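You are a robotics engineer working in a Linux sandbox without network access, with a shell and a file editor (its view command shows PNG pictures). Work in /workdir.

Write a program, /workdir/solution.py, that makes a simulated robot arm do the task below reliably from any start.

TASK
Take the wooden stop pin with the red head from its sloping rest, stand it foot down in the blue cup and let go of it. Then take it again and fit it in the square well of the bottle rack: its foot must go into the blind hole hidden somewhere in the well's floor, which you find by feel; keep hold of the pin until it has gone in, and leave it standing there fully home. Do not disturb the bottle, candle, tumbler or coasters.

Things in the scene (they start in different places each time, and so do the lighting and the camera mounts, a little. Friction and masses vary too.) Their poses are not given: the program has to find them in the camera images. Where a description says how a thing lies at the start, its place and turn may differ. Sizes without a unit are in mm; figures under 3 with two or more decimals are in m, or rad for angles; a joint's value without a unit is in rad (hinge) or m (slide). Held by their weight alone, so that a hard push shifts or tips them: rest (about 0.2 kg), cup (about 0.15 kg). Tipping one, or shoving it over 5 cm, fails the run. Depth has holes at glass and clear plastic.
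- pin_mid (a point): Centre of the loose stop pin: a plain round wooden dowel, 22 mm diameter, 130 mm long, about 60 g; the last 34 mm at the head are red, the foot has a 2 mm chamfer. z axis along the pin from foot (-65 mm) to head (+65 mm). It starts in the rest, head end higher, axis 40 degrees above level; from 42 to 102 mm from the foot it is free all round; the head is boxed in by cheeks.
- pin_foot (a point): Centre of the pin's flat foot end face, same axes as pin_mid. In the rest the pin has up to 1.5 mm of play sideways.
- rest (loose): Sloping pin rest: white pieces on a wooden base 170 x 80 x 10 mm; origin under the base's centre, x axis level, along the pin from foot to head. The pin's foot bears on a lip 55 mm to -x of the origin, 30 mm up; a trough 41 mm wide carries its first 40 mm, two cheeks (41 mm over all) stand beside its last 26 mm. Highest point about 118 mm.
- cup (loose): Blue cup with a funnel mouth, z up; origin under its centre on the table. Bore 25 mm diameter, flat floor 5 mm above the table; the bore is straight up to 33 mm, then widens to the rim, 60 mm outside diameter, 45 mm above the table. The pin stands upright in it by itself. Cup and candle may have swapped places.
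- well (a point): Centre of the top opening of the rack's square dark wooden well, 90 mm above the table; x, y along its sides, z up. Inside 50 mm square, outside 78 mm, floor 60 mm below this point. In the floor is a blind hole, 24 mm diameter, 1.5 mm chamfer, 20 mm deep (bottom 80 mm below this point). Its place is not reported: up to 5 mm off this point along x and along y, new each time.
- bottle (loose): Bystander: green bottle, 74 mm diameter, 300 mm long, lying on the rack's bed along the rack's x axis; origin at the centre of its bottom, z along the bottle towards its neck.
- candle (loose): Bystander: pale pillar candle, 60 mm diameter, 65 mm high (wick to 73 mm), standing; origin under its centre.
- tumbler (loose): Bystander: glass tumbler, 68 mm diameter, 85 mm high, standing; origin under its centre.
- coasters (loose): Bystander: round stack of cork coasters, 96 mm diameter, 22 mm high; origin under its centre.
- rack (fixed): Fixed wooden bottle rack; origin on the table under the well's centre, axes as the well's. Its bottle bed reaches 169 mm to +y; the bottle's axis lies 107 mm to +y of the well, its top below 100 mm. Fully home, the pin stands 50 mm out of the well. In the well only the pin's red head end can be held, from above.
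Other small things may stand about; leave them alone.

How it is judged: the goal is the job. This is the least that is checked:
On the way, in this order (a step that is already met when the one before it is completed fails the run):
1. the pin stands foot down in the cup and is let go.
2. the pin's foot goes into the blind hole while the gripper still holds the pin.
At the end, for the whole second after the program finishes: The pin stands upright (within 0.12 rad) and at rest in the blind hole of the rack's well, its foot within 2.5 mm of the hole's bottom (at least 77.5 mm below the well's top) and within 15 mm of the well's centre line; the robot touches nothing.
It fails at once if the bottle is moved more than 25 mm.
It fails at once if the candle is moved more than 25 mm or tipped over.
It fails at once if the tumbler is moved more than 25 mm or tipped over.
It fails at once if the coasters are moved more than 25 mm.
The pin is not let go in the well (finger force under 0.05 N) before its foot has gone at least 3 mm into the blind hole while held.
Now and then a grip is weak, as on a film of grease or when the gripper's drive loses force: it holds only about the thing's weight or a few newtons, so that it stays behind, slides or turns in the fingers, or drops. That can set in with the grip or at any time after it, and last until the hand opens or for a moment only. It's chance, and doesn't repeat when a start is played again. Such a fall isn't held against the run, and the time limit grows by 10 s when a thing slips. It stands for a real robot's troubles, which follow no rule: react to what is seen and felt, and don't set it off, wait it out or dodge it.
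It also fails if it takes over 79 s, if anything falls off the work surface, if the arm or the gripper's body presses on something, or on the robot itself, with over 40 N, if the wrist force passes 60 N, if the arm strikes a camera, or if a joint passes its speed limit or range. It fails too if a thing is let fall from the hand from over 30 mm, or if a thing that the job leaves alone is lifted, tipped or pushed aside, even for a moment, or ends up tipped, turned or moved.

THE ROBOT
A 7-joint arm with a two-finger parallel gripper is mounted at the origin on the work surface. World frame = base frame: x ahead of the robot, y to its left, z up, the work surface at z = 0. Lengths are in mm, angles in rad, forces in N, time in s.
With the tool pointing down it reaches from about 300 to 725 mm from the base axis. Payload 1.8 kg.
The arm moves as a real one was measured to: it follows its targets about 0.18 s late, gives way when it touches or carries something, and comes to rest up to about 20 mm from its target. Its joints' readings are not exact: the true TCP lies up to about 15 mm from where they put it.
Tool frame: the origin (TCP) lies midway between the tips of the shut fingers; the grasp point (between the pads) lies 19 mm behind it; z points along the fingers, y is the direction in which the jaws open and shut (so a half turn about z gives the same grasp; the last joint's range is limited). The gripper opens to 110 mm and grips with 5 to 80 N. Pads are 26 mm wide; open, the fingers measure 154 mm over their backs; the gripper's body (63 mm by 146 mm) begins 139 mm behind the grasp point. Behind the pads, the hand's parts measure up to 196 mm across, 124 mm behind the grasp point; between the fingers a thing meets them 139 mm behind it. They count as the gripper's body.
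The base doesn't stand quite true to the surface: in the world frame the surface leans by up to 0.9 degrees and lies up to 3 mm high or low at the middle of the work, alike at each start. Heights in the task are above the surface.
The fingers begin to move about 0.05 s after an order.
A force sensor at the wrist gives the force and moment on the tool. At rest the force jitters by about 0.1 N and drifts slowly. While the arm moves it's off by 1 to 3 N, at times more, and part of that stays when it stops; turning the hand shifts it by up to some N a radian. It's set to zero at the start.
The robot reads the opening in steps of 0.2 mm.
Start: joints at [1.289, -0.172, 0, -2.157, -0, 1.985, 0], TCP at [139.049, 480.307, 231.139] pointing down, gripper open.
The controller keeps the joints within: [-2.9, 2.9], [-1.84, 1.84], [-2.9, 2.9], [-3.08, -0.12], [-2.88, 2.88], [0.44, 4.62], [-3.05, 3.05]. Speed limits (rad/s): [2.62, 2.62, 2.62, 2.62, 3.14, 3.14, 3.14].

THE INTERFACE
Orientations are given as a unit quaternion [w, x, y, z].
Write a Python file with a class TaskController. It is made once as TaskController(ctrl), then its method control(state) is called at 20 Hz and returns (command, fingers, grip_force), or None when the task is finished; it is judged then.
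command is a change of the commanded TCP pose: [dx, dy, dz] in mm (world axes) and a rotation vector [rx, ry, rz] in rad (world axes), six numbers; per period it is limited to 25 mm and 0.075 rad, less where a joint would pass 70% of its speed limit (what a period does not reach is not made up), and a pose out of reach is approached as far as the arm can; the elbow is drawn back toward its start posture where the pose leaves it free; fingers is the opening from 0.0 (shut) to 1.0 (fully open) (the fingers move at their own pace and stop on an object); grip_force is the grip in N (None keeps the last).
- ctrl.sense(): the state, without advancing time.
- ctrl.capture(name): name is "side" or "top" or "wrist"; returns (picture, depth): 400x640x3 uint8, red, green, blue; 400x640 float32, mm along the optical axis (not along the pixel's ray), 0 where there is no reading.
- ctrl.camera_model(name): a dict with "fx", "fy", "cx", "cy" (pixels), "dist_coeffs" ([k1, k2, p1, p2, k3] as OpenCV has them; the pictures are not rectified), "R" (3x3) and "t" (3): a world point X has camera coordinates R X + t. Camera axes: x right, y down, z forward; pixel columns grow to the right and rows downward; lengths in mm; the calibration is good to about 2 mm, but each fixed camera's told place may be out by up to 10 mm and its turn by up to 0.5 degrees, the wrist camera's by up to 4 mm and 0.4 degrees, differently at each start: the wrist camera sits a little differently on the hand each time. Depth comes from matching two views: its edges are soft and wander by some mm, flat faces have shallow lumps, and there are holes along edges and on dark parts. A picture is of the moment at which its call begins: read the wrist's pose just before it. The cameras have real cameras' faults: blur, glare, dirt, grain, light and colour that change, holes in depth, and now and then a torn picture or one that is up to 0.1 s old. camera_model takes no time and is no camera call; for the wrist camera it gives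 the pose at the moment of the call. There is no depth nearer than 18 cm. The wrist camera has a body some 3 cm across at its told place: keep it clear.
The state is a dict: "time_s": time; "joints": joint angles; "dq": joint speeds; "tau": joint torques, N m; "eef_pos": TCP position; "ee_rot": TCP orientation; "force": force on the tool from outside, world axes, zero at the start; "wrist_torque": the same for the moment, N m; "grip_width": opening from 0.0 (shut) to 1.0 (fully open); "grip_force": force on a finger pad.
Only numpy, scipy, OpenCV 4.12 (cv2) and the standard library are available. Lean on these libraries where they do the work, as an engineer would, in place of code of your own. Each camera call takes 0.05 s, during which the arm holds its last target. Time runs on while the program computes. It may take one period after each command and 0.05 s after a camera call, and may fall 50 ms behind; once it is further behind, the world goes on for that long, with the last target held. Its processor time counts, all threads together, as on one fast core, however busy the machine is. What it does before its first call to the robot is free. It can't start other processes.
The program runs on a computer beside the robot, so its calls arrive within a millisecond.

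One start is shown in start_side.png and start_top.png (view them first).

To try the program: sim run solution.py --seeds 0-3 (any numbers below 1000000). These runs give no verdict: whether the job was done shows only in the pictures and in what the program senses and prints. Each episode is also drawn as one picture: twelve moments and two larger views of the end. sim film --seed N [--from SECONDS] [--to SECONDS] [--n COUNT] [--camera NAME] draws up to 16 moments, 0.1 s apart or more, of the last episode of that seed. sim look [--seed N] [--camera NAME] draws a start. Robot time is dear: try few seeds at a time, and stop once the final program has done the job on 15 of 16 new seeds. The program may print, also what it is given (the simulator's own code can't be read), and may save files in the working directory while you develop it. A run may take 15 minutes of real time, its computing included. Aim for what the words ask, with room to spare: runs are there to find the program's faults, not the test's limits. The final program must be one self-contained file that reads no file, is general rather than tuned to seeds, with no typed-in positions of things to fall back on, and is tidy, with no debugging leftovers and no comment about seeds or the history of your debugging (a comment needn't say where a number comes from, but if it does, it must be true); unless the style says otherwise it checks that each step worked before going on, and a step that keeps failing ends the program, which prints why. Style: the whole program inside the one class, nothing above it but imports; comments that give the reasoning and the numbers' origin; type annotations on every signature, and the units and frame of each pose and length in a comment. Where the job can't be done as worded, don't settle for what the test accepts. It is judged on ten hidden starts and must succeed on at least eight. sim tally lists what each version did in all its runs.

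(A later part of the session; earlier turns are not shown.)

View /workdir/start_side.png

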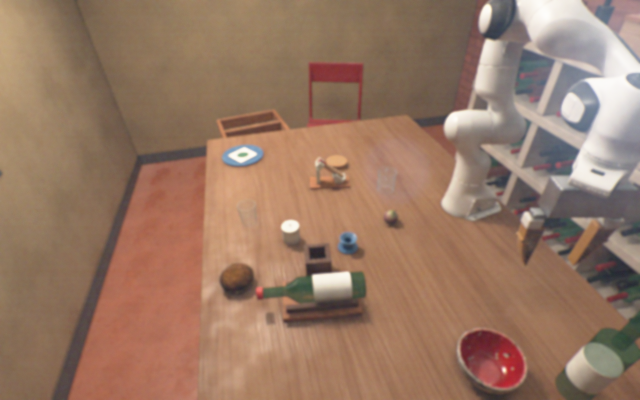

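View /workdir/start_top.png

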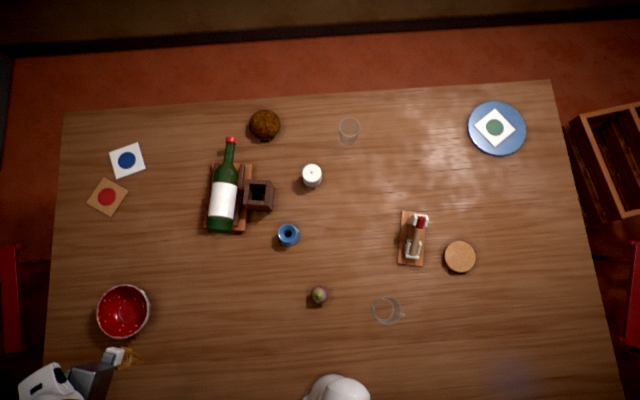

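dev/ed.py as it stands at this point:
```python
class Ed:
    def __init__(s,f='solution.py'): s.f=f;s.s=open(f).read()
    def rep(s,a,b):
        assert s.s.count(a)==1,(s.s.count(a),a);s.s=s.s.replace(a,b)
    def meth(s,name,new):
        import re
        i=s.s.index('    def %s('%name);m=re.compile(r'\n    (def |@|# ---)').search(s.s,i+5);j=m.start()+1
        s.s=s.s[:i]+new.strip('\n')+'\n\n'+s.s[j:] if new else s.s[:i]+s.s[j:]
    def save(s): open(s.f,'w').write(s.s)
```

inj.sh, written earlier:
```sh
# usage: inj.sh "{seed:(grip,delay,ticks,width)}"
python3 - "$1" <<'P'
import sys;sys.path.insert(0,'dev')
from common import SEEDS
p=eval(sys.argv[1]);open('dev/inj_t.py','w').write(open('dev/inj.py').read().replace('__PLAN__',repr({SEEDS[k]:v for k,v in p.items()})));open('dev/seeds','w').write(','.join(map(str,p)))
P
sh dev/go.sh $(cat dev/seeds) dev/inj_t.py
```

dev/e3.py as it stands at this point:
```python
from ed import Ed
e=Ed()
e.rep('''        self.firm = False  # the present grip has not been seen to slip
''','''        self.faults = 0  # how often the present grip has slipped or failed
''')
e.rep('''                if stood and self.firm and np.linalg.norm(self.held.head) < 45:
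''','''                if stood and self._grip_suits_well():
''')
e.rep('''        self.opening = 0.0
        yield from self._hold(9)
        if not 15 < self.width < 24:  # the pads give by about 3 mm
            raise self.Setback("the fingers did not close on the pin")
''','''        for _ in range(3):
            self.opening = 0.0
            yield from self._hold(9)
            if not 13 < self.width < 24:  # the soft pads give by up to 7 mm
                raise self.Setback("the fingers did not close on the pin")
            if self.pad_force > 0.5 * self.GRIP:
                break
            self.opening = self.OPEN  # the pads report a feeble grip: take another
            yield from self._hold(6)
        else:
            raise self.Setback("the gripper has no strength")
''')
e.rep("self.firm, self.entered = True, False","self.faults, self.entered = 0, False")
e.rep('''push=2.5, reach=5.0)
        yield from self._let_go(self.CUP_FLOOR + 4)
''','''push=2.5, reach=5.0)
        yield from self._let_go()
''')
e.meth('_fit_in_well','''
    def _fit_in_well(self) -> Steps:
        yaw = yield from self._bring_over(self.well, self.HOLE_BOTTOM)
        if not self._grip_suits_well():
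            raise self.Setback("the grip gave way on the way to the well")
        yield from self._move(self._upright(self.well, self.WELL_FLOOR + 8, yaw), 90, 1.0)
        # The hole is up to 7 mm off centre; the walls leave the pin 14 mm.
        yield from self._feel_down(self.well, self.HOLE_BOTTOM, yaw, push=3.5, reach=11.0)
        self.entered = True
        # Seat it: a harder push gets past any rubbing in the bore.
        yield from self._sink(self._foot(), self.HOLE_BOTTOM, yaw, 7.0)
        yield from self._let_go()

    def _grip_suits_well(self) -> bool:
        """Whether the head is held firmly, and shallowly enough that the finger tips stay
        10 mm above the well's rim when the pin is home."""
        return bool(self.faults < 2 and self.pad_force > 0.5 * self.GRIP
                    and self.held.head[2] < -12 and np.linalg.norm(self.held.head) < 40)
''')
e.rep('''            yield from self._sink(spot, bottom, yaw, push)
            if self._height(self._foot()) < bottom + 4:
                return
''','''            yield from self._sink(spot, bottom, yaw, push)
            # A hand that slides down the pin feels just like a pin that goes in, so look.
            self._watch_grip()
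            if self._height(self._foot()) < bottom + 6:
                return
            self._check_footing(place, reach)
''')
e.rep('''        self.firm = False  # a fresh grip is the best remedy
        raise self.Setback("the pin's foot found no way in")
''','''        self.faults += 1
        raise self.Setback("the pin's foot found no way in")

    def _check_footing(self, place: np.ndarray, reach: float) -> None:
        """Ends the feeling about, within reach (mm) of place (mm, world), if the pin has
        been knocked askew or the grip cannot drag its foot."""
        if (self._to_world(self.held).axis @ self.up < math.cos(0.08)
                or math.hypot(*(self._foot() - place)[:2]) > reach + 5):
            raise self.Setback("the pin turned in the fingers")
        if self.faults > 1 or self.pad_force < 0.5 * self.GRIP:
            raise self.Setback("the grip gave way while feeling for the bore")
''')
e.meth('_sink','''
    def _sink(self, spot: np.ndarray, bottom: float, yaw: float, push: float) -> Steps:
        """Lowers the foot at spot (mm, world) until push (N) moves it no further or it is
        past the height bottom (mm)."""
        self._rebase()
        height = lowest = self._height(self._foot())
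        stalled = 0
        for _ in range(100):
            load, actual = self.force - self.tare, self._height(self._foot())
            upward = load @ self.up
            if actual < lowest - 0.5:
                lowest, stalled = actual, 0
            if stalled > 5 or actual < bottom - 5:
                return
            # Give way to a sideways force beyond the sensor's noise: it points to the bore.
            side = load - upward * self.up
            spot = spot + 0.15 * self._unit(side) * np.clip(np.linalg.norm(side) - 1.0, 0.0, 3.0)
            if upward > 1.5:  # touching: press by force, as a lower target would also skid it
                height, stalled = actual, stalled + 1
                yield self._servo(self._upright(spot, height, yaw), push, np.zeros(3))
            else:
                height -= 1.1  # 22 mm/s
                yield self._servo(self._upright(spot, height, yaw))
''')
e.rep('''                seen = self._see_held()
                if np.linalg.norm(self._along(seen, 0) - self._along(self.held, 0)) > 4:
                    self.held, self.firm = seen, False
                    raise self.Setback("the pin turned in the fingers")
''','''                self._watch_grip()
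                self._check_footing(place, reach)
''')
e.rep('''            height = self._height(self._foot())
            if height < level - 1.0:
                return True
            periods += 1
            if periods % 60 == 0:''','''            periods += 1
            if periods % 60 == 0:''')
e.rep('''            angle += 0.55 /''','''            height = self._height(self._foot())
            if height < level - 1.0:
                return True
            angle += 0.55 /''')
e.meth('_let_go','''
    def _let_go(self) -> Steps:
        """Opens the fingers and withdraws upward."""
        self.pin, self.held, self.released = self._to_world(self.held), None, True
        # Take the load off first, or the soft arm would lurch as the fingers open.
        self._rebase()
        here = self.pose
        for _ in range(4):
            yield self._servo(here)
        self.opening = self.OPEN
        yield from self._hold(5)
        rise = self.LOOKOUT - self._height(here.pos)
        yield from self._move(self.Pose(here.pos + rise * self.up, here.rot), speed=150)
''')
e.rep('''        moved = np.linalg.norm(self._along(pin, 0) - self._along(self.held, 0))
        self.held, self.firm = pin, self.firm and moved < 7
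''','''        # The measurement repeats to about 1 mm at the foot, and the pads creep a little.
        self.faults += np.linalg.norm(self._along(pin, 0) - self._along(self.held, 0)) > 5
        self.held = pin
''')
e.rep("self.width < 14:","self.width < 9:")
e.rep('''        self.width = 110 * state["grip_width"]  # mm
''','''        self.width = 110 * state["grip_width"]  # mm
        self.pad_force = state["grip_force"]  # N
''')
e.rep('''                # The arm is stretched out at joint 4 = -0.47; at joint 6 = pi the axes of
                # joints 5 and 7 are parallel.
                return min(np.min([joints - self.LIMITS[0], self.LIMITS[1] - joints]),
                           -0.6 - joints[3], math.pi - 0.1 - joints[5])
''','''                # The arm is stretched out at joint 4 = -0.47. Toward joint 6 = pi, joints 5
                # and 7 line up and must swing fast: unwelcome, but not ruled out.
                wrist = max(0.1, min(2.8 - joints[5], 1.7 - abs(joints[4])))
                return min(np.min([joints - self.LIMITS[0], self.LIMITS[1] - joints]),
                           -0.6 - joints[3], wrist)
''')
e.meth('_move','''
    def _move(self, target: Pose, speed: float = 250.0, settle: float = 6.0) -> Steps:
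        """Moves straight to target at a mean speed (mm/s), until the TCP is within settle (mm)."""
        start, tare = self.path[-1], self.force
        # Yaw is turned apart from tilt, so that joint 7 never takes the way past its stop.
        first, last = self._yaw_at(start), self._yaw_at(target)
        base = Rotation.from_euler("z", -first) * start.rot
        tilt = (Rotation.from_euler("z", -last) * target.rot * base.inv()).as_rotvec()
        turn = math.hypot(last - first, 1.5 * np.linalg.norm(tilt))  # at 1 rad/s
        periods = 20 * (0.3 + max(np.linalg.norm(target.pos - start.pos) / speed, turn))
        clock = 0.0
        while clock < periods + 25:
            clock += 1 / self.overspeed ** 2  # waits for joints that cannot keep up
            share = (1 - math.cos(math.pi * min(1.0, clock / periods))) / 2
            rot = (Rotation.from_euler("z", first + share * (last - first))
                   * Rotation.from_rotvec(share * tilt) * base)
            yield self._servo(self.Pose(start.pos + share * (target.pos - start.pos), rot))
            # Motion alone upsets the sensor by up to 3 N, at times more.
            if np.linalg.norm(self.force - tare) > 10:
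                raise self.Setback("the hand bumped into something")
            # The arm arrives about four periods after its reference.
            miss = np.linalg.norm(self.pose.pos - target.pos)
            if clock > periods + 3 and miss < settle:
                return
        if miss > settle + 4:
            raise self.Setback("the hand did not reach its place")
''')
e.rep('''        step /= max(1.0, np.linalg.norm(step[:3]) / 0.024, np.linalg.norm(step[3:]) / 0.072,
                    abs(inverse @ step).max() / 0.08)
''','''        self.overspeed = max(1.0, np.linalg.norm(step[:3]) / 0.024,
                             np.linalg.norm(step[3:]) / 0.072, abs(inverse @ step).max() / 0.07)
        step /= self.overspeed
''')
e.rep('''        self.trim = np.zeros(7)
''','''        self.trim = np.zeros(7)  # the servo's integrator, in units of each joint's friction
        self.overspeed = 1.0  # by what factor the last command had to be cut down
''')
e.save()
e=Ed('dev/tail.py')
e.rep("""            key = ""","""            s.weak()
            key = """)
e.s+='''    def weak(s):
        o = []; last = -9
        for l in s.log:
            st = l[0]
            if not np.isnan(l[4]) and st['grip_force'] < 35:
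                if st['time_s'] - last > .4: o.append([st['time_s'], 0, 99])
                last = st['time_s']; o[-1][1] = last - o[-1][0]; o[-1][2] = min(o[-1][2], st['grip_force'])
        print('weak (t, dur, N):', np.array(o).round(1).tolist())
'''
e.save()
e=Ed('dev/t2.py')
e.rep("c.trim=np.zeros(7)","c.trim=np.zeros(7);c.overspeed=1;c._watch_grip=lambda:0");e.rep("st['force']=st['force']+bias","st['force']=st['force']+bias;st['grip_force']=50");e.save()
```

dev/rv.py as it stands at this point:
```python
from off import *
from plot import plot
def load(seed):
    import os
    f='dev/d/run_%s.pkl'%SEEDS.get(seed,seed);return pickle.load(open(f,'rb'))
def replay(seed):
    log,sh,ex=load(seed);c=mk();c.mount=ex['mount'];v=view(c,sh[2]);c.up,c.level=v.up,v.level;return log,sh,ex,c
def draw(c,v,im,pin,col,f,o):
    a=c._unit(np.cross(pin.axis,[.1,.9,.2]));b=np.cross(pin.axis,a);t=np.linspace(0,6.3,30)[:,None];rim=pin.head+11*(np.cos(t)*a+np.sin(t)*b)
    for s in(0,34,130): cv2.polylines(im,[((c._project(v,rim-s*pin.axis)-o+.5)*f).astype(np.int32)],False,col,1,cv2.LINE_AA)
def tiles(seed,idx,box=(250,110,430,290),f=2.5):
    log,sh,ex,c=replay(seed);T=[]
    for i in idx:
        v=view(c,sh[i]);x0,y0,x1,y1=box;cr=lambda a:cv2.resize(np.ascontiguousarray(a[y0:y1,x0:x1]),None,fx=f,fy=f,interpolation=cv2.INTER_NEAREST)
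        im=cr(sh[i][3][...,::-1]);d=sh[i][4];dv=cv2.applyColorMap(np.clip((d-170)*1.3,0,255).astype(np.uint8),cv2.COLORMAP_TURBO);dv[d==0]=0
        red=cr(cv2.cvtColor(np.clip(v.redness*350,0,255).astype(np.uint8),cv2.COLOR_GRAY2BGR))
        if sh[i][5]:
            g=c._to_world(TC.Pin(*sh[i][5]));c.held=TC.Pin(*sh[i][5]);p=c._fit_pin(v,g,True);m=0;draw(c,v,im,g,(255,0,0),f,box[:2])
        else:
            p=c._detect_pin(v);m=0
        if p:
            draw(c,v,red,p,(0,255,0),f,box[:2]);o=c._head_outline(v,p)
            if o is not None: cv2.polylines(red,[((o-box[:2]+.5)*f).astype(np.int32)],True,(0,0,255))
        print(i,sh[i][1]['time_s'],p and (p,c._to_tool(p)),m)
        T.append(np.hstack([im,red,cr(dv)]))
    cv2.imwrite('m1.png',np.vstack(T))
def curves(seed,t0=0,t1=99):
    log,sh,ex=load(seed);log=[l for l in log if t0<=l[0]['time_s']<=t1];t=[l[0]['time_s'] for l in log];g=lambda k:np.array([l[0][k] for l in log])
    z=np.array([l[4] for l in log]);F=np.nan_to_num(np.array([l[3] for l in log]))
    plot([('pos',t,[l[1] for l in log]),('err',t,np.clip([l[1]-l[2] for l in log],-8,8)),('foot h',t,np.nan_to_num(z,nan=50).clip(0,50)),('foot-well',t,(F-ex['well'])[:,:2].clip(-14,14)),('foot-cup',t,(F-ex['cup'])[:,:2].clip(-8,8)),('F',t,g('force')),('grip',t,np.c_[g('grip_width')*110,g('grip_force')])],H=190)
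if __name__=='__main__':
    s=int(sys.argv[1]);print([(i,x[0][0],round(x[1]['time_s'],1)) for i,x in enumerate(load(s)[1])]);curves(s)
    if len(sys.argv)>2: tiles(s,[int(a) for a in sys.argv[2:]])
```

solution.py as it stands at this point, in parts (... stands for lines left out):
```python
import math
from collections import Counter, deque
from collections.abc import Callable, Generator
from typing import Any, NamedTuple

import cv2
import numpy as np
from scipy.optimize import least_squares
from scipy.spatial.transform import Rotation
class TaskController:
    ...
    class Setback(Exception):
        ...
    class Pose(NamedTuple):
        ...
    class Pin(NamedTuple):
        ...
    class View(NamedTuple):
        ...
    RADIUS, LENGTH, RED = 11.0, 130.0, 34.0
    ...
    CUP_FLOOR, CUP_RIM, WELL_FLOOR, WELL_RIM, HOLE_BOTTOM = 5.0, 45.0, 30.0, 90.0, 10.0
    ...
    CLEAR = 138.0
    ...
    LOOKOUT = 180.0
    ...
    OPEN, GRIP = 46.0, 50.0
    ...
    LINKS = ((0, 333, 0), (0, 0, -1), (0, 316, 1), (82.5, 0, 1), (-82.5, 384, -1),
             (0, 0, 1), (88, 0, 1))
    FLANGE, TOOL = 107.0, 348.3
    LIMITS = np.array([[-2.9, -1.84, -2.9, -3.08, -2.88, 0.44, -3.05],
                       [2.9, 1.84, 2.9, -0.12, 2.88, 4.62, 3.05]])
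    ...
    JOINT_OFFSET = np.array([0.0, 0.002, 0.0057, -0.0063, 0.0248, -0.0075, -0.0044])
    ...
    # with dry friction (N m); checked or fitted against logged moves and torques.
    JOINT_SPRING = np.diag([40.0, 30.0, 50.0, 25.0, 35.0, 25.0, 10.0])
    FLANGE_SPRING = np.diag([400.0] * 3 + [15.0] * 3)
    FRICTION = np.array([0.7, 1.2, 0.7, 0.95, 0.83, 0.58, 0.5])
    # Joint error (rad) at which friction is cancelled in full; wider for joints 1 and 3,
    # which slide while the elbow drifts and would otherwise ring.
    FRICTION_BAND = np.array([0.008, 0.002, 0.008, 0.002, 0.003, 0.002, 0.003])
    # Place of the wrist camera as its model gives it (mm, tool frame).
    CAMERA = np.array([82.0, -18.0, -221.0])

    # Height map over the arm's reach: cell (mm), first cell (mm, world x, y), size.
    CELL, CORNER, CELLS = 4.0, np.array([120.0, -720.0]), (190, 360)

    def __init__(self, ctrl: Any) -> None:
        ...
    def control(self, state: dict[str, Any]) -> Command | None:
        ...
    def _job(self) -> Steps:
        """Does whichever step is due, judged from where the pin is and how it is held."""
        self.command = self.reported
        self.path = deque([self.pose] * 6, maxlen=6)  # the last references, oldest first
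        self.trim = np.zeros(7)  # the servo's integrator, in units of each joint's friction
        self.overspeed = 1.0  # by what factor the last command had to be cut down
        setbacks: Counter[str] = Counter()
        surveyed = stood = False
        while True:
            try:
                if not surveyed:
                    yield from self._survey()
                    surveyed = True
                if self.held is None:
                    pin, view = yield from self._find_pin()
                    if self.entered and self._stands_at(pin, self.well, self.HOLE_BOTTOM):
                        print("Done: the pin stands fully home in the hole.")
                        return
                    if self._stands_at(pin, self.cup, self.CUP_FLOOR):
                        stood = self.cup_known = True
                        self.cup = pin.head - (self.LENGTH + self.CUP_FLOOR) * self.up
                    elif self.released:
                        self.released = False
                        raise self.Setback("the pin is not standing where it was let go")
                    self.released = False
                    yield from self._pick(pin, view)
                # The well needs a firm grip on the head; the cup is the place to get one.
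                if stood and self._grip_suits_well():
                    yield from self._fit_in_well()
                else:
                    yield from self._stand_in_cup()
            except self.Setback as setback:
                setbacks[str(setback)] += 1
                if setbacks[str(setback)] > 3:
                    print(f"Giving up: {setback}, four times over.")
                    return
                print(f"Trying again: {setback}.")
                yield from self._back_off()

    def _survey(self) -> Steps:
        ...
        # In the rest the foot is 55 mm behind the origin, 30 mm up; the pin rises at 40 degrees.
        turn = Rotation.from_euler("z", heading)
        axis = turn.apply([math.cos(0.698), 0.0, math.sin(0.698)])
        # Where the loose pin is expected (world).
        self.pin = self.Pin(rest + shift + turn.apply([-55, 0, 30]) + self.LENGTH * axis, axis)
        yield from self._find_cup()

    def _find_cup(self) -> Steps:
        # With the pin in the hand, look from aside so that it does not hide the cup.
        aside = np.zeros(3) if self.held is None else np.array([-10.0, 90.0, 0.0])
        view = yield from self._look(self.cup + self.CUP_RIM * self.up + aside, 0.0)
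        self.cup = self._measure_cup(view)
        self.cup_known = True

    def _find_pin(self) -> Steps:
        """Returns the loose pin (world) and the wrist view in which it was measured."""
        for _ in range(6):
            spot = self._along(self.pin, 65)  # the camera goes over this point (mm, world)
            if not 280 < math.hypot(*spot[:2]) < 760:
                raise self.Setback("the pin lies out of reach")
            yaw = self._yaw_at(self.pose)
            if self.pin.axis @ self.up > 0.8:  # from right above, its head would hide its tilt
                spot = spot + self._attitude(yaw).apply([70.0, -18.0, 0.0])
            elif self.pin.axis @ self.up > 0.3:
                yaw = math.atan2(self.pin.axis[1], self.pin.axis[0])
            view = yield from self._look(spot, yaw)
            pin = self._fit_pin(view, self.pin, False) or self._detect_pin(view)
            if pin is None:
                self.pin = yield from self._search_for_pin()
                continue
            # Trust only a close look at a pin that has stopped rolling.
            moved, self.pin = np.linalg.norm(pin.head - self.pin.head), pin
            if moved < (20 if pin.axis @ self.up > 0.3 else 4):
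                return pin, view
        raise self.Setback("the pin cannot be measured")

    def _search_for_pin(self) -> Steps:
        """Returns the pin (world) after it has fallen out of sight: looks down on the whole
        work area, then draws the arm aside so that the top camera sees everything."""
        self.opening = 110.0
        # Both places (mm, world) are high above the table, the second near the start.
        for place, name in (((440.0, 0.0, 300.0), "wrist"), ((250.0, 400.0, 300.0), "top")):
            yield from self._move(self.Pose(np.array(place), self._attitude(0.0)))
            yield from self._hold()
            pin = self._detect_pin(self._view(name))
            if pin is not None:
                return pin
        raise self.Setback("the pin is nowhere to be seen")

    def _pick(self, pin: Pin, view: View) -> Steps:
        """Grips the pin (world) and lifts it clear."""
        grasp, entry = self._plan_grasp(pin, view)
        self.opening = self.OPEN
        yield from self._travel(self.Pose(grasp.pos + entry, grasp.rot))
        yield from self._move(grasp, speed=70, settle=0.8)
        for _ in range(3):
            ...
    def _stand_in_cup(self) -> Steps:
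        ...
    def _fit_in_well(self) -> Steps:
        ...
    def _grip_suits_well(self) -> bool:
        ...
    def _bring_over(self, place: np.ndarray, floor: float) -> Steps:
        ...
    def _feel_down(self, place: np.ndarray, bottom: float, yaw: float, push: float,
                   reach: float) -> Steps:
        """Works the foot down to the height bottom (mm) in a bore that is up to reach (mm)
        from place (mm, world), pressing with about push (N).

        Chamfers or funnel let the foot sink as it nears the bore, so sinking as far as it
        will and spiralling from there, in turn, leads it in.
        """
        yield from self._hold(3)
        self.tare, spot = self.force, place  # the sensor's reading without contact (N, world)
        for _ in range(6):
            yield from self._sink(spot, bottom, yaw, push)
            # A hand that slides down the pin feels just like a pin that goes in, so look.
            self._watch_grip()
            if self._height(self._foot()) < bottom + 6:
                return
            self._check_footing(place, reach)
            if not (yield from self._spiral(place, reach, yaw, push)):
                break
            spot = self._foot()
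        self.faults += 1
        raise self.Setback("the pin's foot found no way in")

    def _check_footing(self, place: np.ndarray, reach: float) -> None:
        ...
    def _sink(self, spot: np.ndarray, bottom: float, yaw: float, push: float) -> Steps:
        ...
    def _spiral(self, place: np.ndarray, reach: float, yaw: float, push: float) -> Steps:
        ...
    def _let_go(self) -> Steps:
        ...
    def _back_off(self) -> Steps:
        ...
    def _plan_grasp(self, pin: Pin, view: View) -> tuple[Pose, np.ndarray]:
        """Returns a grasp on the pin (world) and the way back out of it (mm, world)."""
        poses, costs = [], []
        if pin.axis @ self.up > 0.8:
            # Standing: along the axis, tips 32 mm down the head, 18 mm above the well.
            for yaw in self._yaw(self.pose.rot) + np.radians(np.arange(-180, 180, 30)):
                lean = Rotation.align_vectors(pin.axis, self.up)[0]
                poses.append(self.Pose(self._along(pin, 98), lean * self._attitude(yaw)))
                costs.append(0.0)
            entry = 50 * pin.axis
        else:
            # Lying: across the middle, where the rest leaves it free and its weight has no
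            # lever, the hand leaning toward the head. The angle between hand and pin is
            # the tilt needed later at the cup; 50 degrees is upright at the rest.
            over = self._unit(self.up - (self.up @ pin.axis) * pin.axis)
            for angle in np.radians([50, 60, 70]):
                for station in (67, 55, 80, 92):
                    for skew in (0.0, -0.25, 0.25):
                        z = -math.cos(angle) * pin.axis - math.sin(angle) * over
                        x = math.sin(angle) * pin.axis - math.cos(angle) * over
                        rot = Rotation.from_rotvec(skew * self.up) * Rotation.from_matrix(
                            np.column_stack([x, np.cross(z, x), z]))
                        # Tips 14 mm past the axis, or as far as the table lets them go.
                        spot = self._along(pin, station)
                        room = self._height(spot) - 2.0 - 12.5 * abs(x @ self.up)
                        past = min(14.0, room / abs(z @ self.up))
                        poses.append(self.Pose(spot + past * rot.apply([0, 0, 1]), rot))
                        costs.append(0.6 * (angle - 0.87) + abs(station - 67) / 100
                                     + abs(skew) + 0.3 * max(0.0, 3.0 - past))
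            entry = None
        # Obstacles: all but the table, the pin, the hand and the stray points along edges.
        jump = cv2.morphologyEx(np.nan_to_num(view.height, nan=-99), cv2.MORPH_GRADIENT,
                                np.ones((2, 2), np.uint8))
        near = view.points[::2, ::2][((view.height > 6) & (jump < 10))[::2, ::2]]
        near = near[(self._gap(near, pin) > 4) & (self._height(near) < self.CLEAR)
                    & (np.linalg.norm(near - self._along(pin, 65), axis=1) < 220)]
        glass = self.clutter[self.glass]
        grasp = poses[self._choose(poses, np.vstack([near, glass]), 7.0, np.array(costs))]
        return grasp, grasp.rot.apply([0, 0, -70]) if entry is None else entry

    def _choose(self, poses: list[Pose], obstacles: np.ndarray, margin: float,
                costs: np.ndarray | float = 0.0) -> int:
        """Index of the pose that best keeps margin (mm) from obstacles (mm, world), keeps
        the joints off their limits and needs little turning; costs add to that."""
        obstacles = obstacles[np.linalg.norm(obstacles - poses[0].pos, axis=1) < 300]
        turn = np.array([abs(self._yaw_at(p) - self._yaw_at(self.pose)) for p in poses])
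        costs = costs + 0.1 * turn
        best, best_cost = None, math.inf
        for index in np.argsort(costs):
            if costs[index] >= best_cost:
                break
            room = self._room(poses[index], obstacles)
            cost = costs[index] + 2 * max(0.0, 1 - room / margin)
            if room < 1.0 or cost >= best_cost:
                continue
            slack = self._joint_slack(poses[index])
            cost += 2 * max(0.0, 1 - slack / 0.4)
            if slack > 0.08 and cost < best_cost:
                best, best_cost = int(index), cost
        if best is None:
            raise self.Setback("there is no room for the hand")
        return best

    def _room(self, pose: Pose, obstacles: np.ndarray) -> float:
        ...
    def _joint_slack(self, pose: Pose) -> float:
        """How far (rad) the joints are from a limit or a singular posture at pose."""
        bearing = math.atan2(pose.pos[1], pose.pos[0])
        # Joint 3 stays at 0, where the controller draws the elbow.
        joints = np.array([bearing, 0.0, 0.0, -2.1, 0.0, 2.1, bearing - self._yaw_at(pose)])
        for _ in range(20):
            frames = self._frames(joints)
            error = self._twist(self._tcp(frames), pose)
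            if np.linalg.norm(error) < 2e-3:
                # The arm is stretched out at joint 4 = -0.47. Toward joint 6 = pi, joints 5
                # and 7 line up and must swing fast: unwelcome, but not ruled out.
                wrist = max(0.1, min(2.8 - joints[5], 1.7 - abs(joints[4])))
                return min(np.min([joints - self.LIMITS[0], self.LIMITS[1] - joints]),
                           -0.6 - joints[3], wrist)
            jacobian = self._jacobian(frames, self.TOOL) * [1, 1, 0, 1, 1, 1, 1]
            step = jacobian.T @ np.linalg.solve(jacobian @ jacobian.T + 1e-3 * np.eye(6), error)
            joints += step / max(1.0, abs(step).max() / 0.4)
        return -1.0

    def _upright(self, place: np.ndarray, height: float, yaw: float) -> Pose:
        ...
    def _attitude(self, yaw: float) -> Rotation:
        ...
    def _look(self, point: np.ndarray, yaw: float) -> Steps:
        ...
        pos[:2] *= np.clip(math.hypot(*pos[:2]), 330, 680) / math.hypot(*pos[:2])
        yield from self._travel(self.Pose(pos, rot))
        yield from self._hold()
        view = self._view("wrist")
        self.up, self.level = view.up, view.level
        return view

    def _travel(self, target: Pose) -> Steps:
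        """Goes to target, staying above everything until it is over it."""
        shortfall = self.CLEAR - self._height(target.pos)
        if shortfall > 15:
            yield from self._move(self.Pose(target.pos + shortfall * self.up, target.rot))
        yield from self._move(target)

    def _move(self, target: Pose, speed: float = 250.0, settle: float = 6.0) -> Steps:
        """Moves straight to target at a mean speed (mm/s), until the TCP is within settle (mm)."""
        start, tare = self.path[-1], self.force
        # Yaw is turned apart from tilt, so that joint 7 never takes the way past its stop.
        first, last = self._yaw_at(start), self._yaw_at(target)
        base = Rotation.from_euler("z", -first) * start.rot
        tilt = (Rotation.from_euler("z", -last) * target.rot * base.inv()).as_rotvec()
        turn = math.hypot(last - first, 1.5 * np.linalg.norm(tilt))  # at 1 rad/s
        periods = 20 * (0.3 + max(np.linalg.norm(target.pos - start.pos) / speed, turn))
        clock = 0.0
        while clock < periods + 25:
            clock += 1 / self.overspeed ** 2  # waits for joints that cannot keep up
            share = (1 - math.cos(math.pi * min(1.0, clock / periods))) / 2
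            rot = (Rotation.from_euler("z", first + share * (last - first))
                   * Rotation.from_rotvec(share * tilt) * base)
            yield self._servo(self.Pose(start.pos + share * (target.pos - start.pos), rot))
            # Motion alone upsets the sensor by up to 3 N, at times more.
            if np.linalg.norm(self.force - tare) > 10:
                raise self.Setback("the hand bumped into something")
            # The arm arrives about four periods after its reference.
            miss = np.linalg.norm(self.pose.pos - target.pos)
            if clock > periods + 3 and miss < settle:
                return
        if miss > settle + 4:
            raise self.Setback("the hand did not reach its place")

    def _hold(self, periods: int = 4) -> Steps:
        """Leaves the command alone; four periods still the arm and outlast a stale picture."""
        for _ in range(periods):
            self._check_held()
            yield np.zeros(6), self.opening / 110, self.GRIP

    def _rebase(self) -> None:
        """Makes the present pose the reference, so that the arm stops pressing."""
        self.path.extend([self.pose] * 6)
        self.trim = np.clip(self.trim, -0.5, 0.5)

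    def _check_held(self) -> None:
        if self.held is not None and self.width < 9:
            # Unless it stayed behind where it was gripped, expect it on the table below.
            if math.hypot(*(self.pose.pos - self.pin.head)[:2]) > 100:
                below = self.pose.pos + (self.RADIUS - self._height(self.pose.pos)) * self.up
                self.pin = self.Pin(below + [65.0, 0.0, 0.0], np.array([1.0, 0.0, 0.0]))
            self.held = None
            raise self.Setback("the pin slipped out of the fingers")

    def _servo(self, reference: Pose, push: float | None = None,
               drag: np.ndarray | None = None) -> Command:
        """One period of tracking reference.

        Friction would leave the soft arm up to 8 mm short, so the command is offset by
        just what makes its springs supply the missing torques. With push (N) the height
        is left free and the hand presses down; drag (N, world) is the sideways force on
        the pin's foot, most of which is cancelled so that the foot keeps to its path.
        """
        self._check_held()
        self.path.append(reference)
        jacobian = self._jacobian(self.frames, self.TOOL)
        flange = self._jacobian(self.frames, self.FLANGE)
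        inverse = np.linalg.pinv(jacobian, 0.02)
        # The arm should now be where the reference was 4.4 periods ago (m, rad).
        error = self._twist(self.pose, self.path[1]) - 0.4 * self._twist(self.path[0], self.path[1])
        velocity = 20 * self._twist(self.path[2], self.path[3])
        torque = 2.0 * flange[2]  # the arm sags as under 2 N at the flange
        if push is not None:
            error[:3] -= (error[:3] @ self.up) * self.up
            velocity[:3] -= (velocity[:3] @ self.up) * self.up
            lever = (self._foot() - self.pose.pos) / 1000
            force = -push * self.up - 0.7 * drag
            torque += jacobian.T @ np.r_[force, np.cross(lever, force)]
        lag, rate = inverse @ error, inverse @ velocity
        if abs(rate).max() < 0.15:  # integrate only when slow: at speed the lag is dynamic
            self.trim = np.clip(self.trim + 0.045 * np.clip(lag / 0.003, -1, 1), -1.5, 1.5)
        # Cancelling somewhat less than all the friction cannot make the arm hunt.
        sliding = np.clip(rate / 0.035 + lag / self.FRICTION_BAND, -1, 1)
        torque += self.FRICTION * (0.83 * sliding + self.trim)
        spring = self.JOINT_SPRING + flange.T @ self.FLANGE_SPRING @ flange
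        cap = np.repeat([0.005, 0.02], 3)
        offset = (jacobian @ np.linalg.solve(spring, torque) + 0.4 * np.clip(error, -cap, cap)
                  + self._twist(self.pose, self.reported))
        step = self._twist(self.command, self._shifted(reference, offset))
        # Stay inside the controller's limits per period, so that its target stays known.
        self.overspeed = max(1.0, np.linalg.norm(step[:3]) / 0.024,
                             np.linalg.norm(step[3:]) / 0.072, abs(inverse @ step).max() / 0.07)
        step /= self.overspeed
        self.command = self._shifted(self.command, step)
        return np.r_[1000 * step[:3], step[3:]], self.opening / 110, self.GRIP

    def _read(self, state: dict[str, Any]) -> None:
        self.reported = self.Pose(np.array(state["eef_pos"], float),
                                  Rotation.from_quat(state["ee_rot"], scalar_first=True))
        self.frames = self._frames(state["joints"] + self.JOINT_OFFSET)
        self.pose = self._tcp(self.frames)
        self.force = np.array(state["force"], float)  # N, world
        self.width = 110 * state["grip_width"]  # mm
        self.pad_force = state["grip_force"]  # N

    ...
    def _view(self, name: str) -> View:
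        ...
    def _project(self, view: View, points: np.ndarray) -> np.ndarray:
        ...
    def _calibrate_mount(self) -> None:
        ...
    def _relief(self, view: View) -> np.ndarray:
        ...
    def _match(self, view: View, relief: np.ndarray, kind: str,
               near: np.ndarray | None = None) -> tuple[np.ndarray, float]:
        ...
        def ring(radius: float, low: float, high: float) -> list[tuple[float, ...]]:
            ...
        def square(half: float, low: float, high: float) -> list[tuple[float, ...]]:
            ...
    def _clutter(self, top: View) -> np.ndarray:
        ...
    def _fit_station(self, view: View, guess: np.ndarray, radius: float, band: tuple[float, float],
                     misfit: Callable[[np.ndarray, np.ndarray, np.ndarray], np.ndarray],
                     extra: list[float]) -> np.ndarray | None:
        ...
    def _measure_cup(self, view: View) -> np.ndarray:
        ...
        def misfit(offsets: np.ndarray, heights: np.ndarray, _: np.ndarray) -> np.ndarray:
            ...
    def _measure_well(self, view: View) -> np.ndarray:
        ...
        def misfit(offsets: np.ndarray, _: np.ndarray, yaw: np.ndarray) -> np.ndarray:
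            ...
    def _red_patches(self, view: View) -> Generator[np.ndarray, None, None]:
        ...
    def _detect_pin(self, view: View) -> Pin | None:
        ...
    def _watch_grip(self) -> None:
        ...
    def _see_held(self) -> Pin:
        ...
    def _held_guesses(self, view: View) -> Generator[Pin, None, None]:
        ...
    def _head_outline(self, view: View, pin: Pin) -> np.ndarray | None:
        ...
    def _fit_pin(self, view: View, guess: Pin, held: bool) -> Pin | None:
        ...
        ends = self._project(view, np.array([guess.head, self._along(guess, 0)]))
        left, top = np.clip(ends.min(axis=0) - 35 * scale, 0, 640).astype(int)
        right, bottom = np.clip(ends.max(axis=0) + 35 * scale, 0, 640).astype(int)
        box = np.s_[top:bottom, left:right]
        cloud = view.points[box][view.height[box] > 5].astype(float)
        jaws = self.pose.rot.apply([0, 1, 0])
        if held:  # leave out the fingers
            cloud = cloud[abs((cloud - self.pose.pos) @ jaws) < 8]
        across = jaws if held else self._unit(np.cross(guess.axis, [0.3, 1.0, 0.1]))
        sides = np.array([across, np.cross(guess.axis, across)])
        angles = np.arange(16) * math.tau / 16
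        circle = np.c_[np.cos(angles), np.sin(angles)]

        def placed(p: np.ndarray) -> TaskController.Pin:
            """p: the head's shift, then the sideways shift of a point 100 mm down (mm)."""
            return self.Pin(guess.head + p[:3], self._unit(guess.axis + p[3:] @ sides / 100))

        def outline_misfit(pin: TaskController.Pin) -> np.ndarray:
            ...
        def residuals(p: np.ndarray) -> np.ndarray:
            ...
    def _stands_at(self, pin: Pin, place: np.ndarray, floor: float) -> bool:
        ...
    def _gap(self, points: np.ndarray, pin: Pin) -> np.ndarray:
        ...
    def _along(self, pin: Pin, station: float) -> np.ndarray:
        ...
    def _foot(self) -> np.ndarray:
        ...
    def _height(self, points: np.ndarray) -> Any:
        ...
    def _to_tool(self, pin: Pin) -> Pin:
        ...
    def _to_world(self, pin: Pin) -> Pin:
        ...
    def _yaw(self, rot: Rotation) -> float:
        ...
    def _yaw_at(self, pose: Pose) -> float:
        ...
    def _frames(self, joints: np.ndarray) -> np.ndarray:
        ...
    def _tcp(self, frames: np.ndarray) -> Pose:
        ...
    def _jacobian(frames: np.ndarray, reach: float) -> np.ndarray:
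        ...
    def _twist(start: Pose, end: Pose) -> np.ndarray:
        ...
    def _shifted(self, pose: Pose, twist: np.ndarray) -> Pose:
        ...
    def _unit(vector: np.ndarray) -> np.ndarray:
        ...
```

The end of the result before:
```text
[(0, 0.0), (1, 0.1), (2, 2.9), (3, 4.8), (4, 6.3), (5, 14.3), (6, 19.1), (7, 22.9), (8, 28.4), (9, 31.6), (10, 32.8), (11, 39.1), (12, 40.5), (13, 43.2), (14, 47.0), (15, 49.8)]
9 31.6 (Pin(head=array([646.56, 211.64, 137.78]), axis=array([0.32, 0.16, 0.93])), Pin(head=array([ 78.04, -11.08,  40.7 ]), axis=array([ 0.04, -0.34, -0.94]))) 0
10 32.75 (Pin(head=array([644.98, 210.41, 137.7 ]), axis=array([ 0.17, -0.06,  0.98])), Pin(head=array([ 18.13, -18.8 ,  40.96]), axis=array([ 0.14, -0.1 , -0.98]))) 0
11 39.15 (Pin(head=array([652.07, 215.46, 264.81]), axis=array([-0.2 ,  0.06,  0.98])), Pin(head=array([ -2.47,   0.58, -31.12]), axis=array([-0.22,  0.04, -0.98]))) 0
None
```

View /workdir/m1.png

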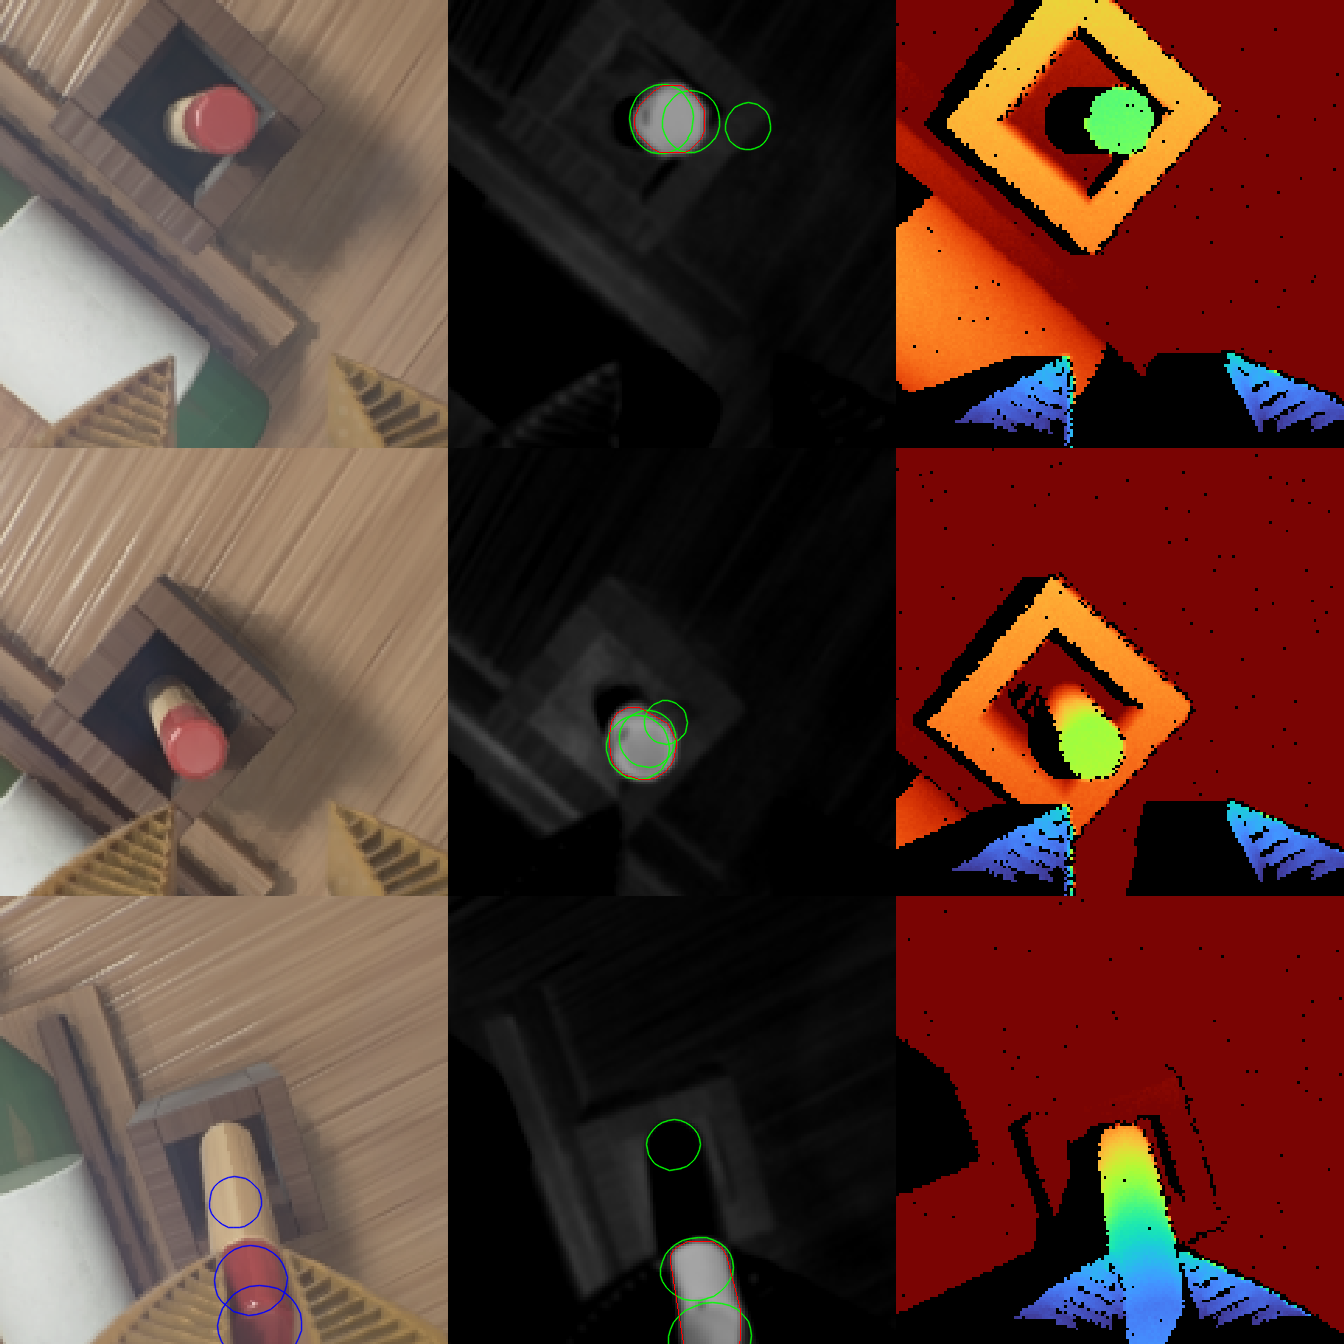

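```bash
cd /workdir; cat > dev/e4.py <<'E'
from ed import Ed
e=Ed()
e.rep('''    # Place of the wrist camera''','''    # Joint travel per period (rad) on planned moves: about a third of the speed limits.
    JOINT_STEP = np.array([0.04] * 4 + [0.06] * 3)
    # Place of the wrist camera''')
e.rep('''        self.overspeed = 1.0  # by what factor the last command had to be cut down
''','')
e.meth('_move','''
    def _move(self, target: Pose, speed: float = 250.0, settle: float = 6.0) -> Steps:
        """Moves straight to target at a mean speed (mm/s), until the TCP is within settle (mm)."""
        start, tare = self.path[-1], self.force
        # Yaw is turned apart from tilt, so that joint 7 never takes the way past its stop.
        first, last = self._yaw_at(start), self._yaw_at(target)
        base = Rotation.from_euler("z", -first) * start.rot
        tilt = (Rotation.from_euler("z", -last) * target.rot * base.inv()).as_rotvec()
        turn = math.hypot(last - first, np.linalg.norm(tilt))  # made at 1 rad/s
        periods = 20 * (0.3 + max(np.linalg.norm(target.pos - start.pos) / speed, turn))

        def pose_at(period: float) -> TaskController.Pose:
            share = (1 - math.cos(math.pi * min(1.0, period / periods))) / 2
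            rot = (Rotation.from_euler("z", first + share * (last - first))
                   * Rotation.from_rotvec(share * tilt) * base)
            return self.Pose(start.pos + share * (target.pos - start.pos), rot)

        clock = 0.0
        while clock < periods + 30:
            # Slow down where the joints would have to hurry: the hand strays if they do.
            travel = self._joint_travel(self._twist(self.path[-1], pose_at(clock + 1)))
            clock += 1 / np.clip((travel / self.JOINT_STEP).max(), 1.0, 5.0)
            yield self._servo(pose_at(clock))
            # Motion alone upsets the sensor by up to 3 N, at times more.
            if np.linalg.norm(self.force - tare) > 10:
                raise self.Setback("the hand bumped into something")
            # The arm arrives about four periods after its reference.
            error = self._twist(self.pose, target)
            miss = 1000 * np.linalg.norm(error[:3])
            if clock > periods + 3 and miss < settle:
                return
            if clock > periods + 7 and miss > 3:
                # Friction cannot explain this: the controller's target is not where it was
                # thought to be, as happens when it cuts a command short.
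                self.command = self._shifted(self.command, -0.12 * error)
        if miss > settle + 4:
            raise self.Setback("the hand did not reach its place")

    def _joint_travel(self, step: np.ndarray) -> np.ndarray:
        """How far (rad) each joint's target goes for a step (m, rad, world) of the command."""
        lead = np.linalg.pinv(self._jacobian(self.frames, self.TOOL), 0.02) @ self._twist(
            self.reported, self.command)
        jacobian = self._jacobian(self._frames(self.joints + lead), self.TOOL)
        return abs(np.linalg.pinv(jacobian, 0.02) @ step)
''')
e.rep('''        self.overspeed = max(1.0, np.linalg.norm(step[:3]) / 0.024,
                             np.linalg.norm(step[3:]) / 0.072, abs(inverse @ step).max() / 0.07)
        step /= self.overspeed
''','''        step /= max(1.0, np.linalg.norm(step[:3]) / 0.024, np.linalg.norm(step[3:]) / 0.072,
                    self._joint_travel(step).max() / 0.08)
''')
e.rep('''        self.frames = self._frames(state["joints"] + self.JOINT_OFFSET)
''','''        self.joints = state["joints"] + self.JOINT_OFFSET
        self.frames = self._frames(self.joints)
''')
e.meth('_travel','''
    def _travel(self, target: Pose) -> Steps:
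        """Goes to target, staying above everything until it is over it."""
        above = self._above(target)
        if abs(target.rot.apply([0, 0, 1]) @ self.up) < math.cos(0.5):
            # Turn first and tilt after: tilting while the hand still faces away from the
            # base would swing the wrist through its singular posture.
            upright = self.Pose(above.pos, self._attitude(self._yaw(target.rot)))
            yield from self._move(upright, settle=30.0)
        if above is not target:
            yield from self._move(above)
        yield from self._move(target)

    def _above(self, pose: Pose) -> Pose:
        """pose, raised if need be until the finger tips clear everything."""
        shortfall = self.CLEAR - self._height(pose.pos)
        return pose if shortfall < 15 else self.Pose(pose.pos + shortfall * self.up, pose.rot)
''')
e.rep('''            slack = self._joint_slack(poses[index])
''','''            # The hand must also reach the place from which it comes down.
            pose = poses[index]
            start = self._above(self.Pose(pose.pos + pose.rot.apply([0, 0, -50]), pose.rot))
            slack = min(self._joint_slack(pose), self._joint_slack(start))
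''')
e.rep("-0.6 - joints[3], wrist)","-0.7 - joints[3], wrist)")
e.rep("grasp.rot.apply([0, 0, -70]) if entry is None else entry","grasp.rot.apply([0, 0, -50]) if entry is None else entry")
e.meth('_find_cup','''
    def _find_cup(self) -> Steps:
        yaw = float(np.clip(self._yaw_at(self.pose), -1.2, 1.2))
        # With the pin in the hand, look from aside so that it does not hide the cup.
        aside = [0.0, 0.0, 0.0] if self.held is None else [-10.0, -90.0, 0.0]  # mm, tool frame
        view = yield from self._look(self.cup + self._attitude(yaw).apply(aside), yaw)
        self.cup, self.cup_known = self._measure_cup(view), True
''')
e.rep('''        for _ in range(6):
            spot = self._along(self.pin, 65)''','''        for _ in range(6):
            if self.pin is None:
                self.pin = yield from self._search_for_pin()
            spot = self._along(self.pin, 65)''')
e.rep('''            if pin is None:
                self.pin = yield from self._search_for_pin()
                continue
            # Trust only a close look at a pin that has stopped rolling.
            moved, self.pin = np.linalg.norm(pin.head - self.pin.head), pin
            if moved < (20 if pin.axis @ self.up > 0.3 else 4):
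                return pin, view
''','''            expected, self.pin = self.pin, pin
            # Trust only a close look, and a pin on the table only once it has stopped rolling.
            if pin is not None and (np.linalg.norm(pin.head - expected.head)
                                    < (20 if pin.axis @ self.up > 0.3 else 4)):
                return pin, view
''')
e.meth('_search_for_pin','''
    def _search_for_pin(self) -> Steps:
        """Returns the pin (world) after it has fallen. Looks from where the hand is, then
        from high over the work area, then with the arm drawn aside for the top camera."""
        self.opening = 110.0
        for place in (None, (440.0, 0.0, 300.0), (250.0, 400.0, 300.0)):  # TCP, mm, world
            if place is not None:
                yield from self._move(self.Pose(np.array(place), self._attitude(0.0)))
            yield from self._hold()
            for name in ("wrist", "top"):
                pin = self._detect_pin(self._view(name))
                if pin is not None:
                    return pin
        raise self.Setback("the pin is nowhere to be seen")
''')
e.rep('''            # Unless it stayed behind where it was gripped, expect it on the table below.
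            if math.hypot(*(self.pose.pos - self.pin.head)[:2]) > 100:
                below = self.pose.pos + (self.RADIUS - self._height(self.pose.pos)) * self.up
                self.pin = self.Pin(below + [65.0, 0.0, 0.0], np.array([1.0, 0.0, 0.0]))
''','''            # Near where it was gripped it has likely stayed behind; else it must be sought.
            if math.hypot(*(self.pose.pos - self.pin.head)[:2]) > 70:
                self.pin = None
''')
e.rep('''                    self.released = False
                    yield from self._pick(pin, view)
''','''                    self.released = False
                    if not self.cup_known:  # if this view shows it, that saves a trip
                        with contextlib.suppress(self.Setback):
                            self.cup, self.cup_known = self._measure_cup(view), True
                    yield from self._pick(pin, view)
''')
e.rep("import math\n","import contextlib\nimport math\n")
e.rep('''            cloud = cloud[abs((cloud - self.pose.pos) @ jaws) < 8]
''','''            cloud = cloud[abs((cloud - self.pose.pos) @ jaws) < 8]
        elif self._height(guess.head) > self.WELL_RIM + 25:  # and a well's walls round a shaft
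            cloud = cloud[(self._height(cloud) > self.WELL_RIM + 4)
                          | (np.linalg.norm((cloud - self.well)[:, :2], axis=1) > 60)]
''')
e.save()
e=Ed('dev/rv.py');e.rep("c.mount=ex['mount'];","c.mount=ex['mount'];c.well=ex['well'];");e.save()
E
python3 dev/e4.py; python3 -c "
import sys;sys.path.insert(0,'dev')
from rv import *
log,sh,ex,c=replay(7)
for i in (9,10,15): v=view(c,sh[i]);p=c._detect_pin(v);print(p,c._along(p,0)-c.well)
log,sh,ex,c=replay(6)
for i in range(7,13):
  v=view(c,sh[i]);t=time.process_time();print(i,sh[i][1]['time_s'],c._detect_pin(v),time.process_time()-t)
"; sh dev/inj.sh "{5:(1,2.4,6,26),9:(1,3.0,6,26),10:(2,1.9,6,26),12:(2,3.0,6,26)}" | grep -v held
```

```text
Pin(head=array([642.67, 209.23, 137.53]), axis=array([-0.07, -0.09,  0.99])) [-0.44  6.01 11.  ]
Pin(head=array([641.96, 210.23, 137.51]), axis=array([-0.09, -0.05,  0.99])) [ 1.23  2.74 10.86]
Pin(head=array([653.46, 220.54, 137.65]), axis=array([0.  , 0.01, 1.  ])) [ 1.28  5.28 10.32]
7 20.6 Pin(head=array([577.3 , -87.28, 134.73]), axis=array([0., 0., 1.])) 0.07913830599999994
8 28.3 None 0.019718298000000134
9 29.8 Pin(head=array([364.89, -59.05,  11.16]), axis=array([-0.95,  0.3 ,  0.  ])) 0.07488382300000018
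10 31.25 Pin(head=array([364.92, -60.38,  11.57]), axis=array([-0.95,  0.31,  0.01])) 0.06668516999999996
11 42.55 None 0.023341470999999947
12 45.55 Pin(head=array([506.48, 165.19,  86.86]), axis=array([-0.14,  0.03,  0.99])) 0.18766633500000007
seed 5: ran (47.7 s)
  peaks (forces smoothed over 0.04 s; joint_speed as a share of its limit): {'wrist_N': 7.26, 'joint_speed': 0.39}
  printed:
      5.5 pin [ 560.41 -148.43  108.93] [0.76 0.16 0.63] h 112.5 cup [-103.54 -174.58] well [ -33.46 -422.92]
     11.2 INJECT [ 531.15 -104.84  176.29]
    Trying again: the pin slipped out of the fingers.
     11.7 back off
     13.8 pin [635.72 -58.51   6.35] [ 0.96 -0.28 -0.01] h 10.5 cup [-54.23 -27.74] well [  15.86 -276.07]
     28.1 sank 6.7 [0.32 0.1 ] [-0.32 -0.45  2.47]
     31.6 pin [567.34   8.5  131.2 ] [0.01 0.01 1.  ] h 134.8 cup [0.07 1.8 ] well [  70.74 -245.84]
     39.8 sank 29.2 [ 0.36 -0.02] [-0.62  0.07  4.61]
     42.5 spiral True [-5.56  0.3 ]
     43.9 sank 9.7 [2.3  0.96] [0.41 0.31 4.86]
     44.2 sank 9.7 [-0.17  0.32] [ 0.7  -0.14  7.76]
     46.4 pin [492.71 255.65 136.29] [0.01 0.02 1.  ] h 139.7 cup [-73.8  245.47] well [-3.02  0.07]
    Done: the pin stands fully home in the hole.
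    weak (t, dur, N): [[11.4, 0.3, 0.0]]
    key 552246
seed 9: ran (50.84 s, 0.09 s of it while the program computed)
  peaks (forces smoothed over 0.04 s; joint_speed as a share of its limit): {'wrist_N': 6.93, 'joint_speed': 0.4}
  printed:
      6.5 pin [ 514.14 -360.44  113.53] [ 0.75 -0.18  0.64] h 112.9 cup [-198.92 -221.21] well [-140.59 -535.34]
     12.8 INJECT [ 622.1  -121.63  192.95]
    Trying again: the pin slipped out of the fingers.
     13.3 back off
     17.2 pin [ 706.4  -280.04    9.96] [ 0. -1.  0.] h 10.4 cup [ 90.29 -34.79] well [ 148.62 -348.93]
     30.1 sank 4.8 [ 0.21 -0.25] [-0.64 -0.27  2.94]
     33.8 pin [ 616.99 -114.26  133.65] [0.02 0.01 1.  ] h 134.7 cup [-2.01 -0.12] well [  56.98 -314.92]
     43.2 sank 29.4 [2.93 0.54] [0.92 0.45 2.98]
     45.5 spiral True [0.76 5.25]
     47.0 sank 9.7 [1.21 0.3 ] [-0.28 -0.03  4.86]
     47.3 sank 9.6 [-0.03 -0.13] [-0.45  0.36  7.34]
     49.5 pin [561.37 205.24 138.41] [0.02 0.02 1.  ] h 139.7 cup [-56.35 318.39] well [1.5  4.15]
    Done: the pin stands fully home in the hole.
    weak (t, dur, N): [[13.0, 0.3, 0.0]]
    key 575116
seed 10: ran (71.0 s)
  peaks (forces smoothed over 0.04 s; joint_speed as a share of its limit): {'wrist_N': 6.94, 'joint_speed': 0.41}
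  printed:
      6.2 pin [ 533.27 -320.36  108.86] [ 0.75 -0.2   0.63] h 113.2 cup [-136.12 -218.23] well [-130.28 -495.42]
     18.2 sank 5.0 [ 1.62 -0.  ] [ 0.07 -0.3   2.03]
     21.7 pin [574.9  -72.85 130.06] [0.01 0.02 1.  ] h 135.2 cup [1.01 1.35] well [   6.85 -275.85]
     25.9 INJECT [575.02 -25.58 235.07]
    Trying again: the pin slipped out of the fingers.
     26.4 back off
     31.0 pin [375.22 109.3    6.4 ] [-0.23  0.97 -0.  ] h 10.5 cup [-168.58   56.11] well [-161.18 -217.78]
     50.5 sank 6.8 [1.03 0.28] [-0.65 -0.06  3.18]
     54.1 pin [571.79 -77.59 129.95] [ 0. -0.  1.] h 135.1 cup [-0.18 -2.66] well [   4.74 -277.99]
     62.4 sank 30.2 [ 1.85 -0.05] [0.53 0.43 3.48]
     65.6 spiral True [-3.7  -4.86]
     67.2 sank 10.3 [3.02 0.7 ] [1.05 0.04 3.73]
     67.5 sank 10.3 [-0.12  0.18] [ 1.11 -0.32  7.27]
     69.7 pin [567.26 196.1  134.45] [0. 0. 1.] h 140.1 cup [ -3.2  273.49] well [ 0.49 -4.85]
    Done: the pin stands fully home in the hole.
    weak (t, dur, N): [[26.0, 0.3, 0.0]]
    key 543274
seed 12: ran (44.65 s)
  peaks (forces smoothed over 0.04 s; joint_speed as a share of its limit): {'wrist_N': 8.61, 'joint_speed': 0.41}
  printed:
      5.8 pin [ 605.55 -336.97  113.21] [ 0.73 -0.27  0.63] h 112.7 cup [  38.29 -194.11] well [  74.53 -542.36]
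     18.5 sank 2.5 [ 1.75 -0.52] [ 0.13 -0.02  2.8 ]
     21.9 pin [ 476.41 -108.11  135.84] [0.02 0.01 1.  ] h 134.9 cup [ 1.95 -1.63] well [  38.19 -349.88]
     27.2 INJECT [436.63 226.55 236.47]
    Trying again: the pin slipped out of the fingers.
     27.6 back off
     29.6 pin [466.33 194.15 142.76] [ 0.27 -0.49  0.83] h 142.2 cup [-44.58 365.95] well [-5.55 17.44]
     40.9 sank 10.0 [-0.01 -0.38] [-0.75 -0.54  5.3 ]
     41.2 sank 9.9 [ 0.66 -1.99] [-1.18  0.29  8.65]
     43.3 pin [437.88 239.53 140.35] [0.02 0.01 1.  ] h 139.7 cup [-40.38 346.55] well [-1.35 -1.97]
    Done: the pin stands fully home in the hole.
    weak (t, dur, N): [[11.9, 0.1, 5.2], [27.3, 0.3, 0.0]]
    key 557512
seed 5 drawn, picture: /workdir/pics/film_49_5.png
seed 9 drawn, picture: /workdir/pics/film_49_9.png
seed 10 drawn, picture: /workdir/pics/film_49_10.png
seed 12 drawn, picture: /workdir/pics/film_49_12.png
4 run
```

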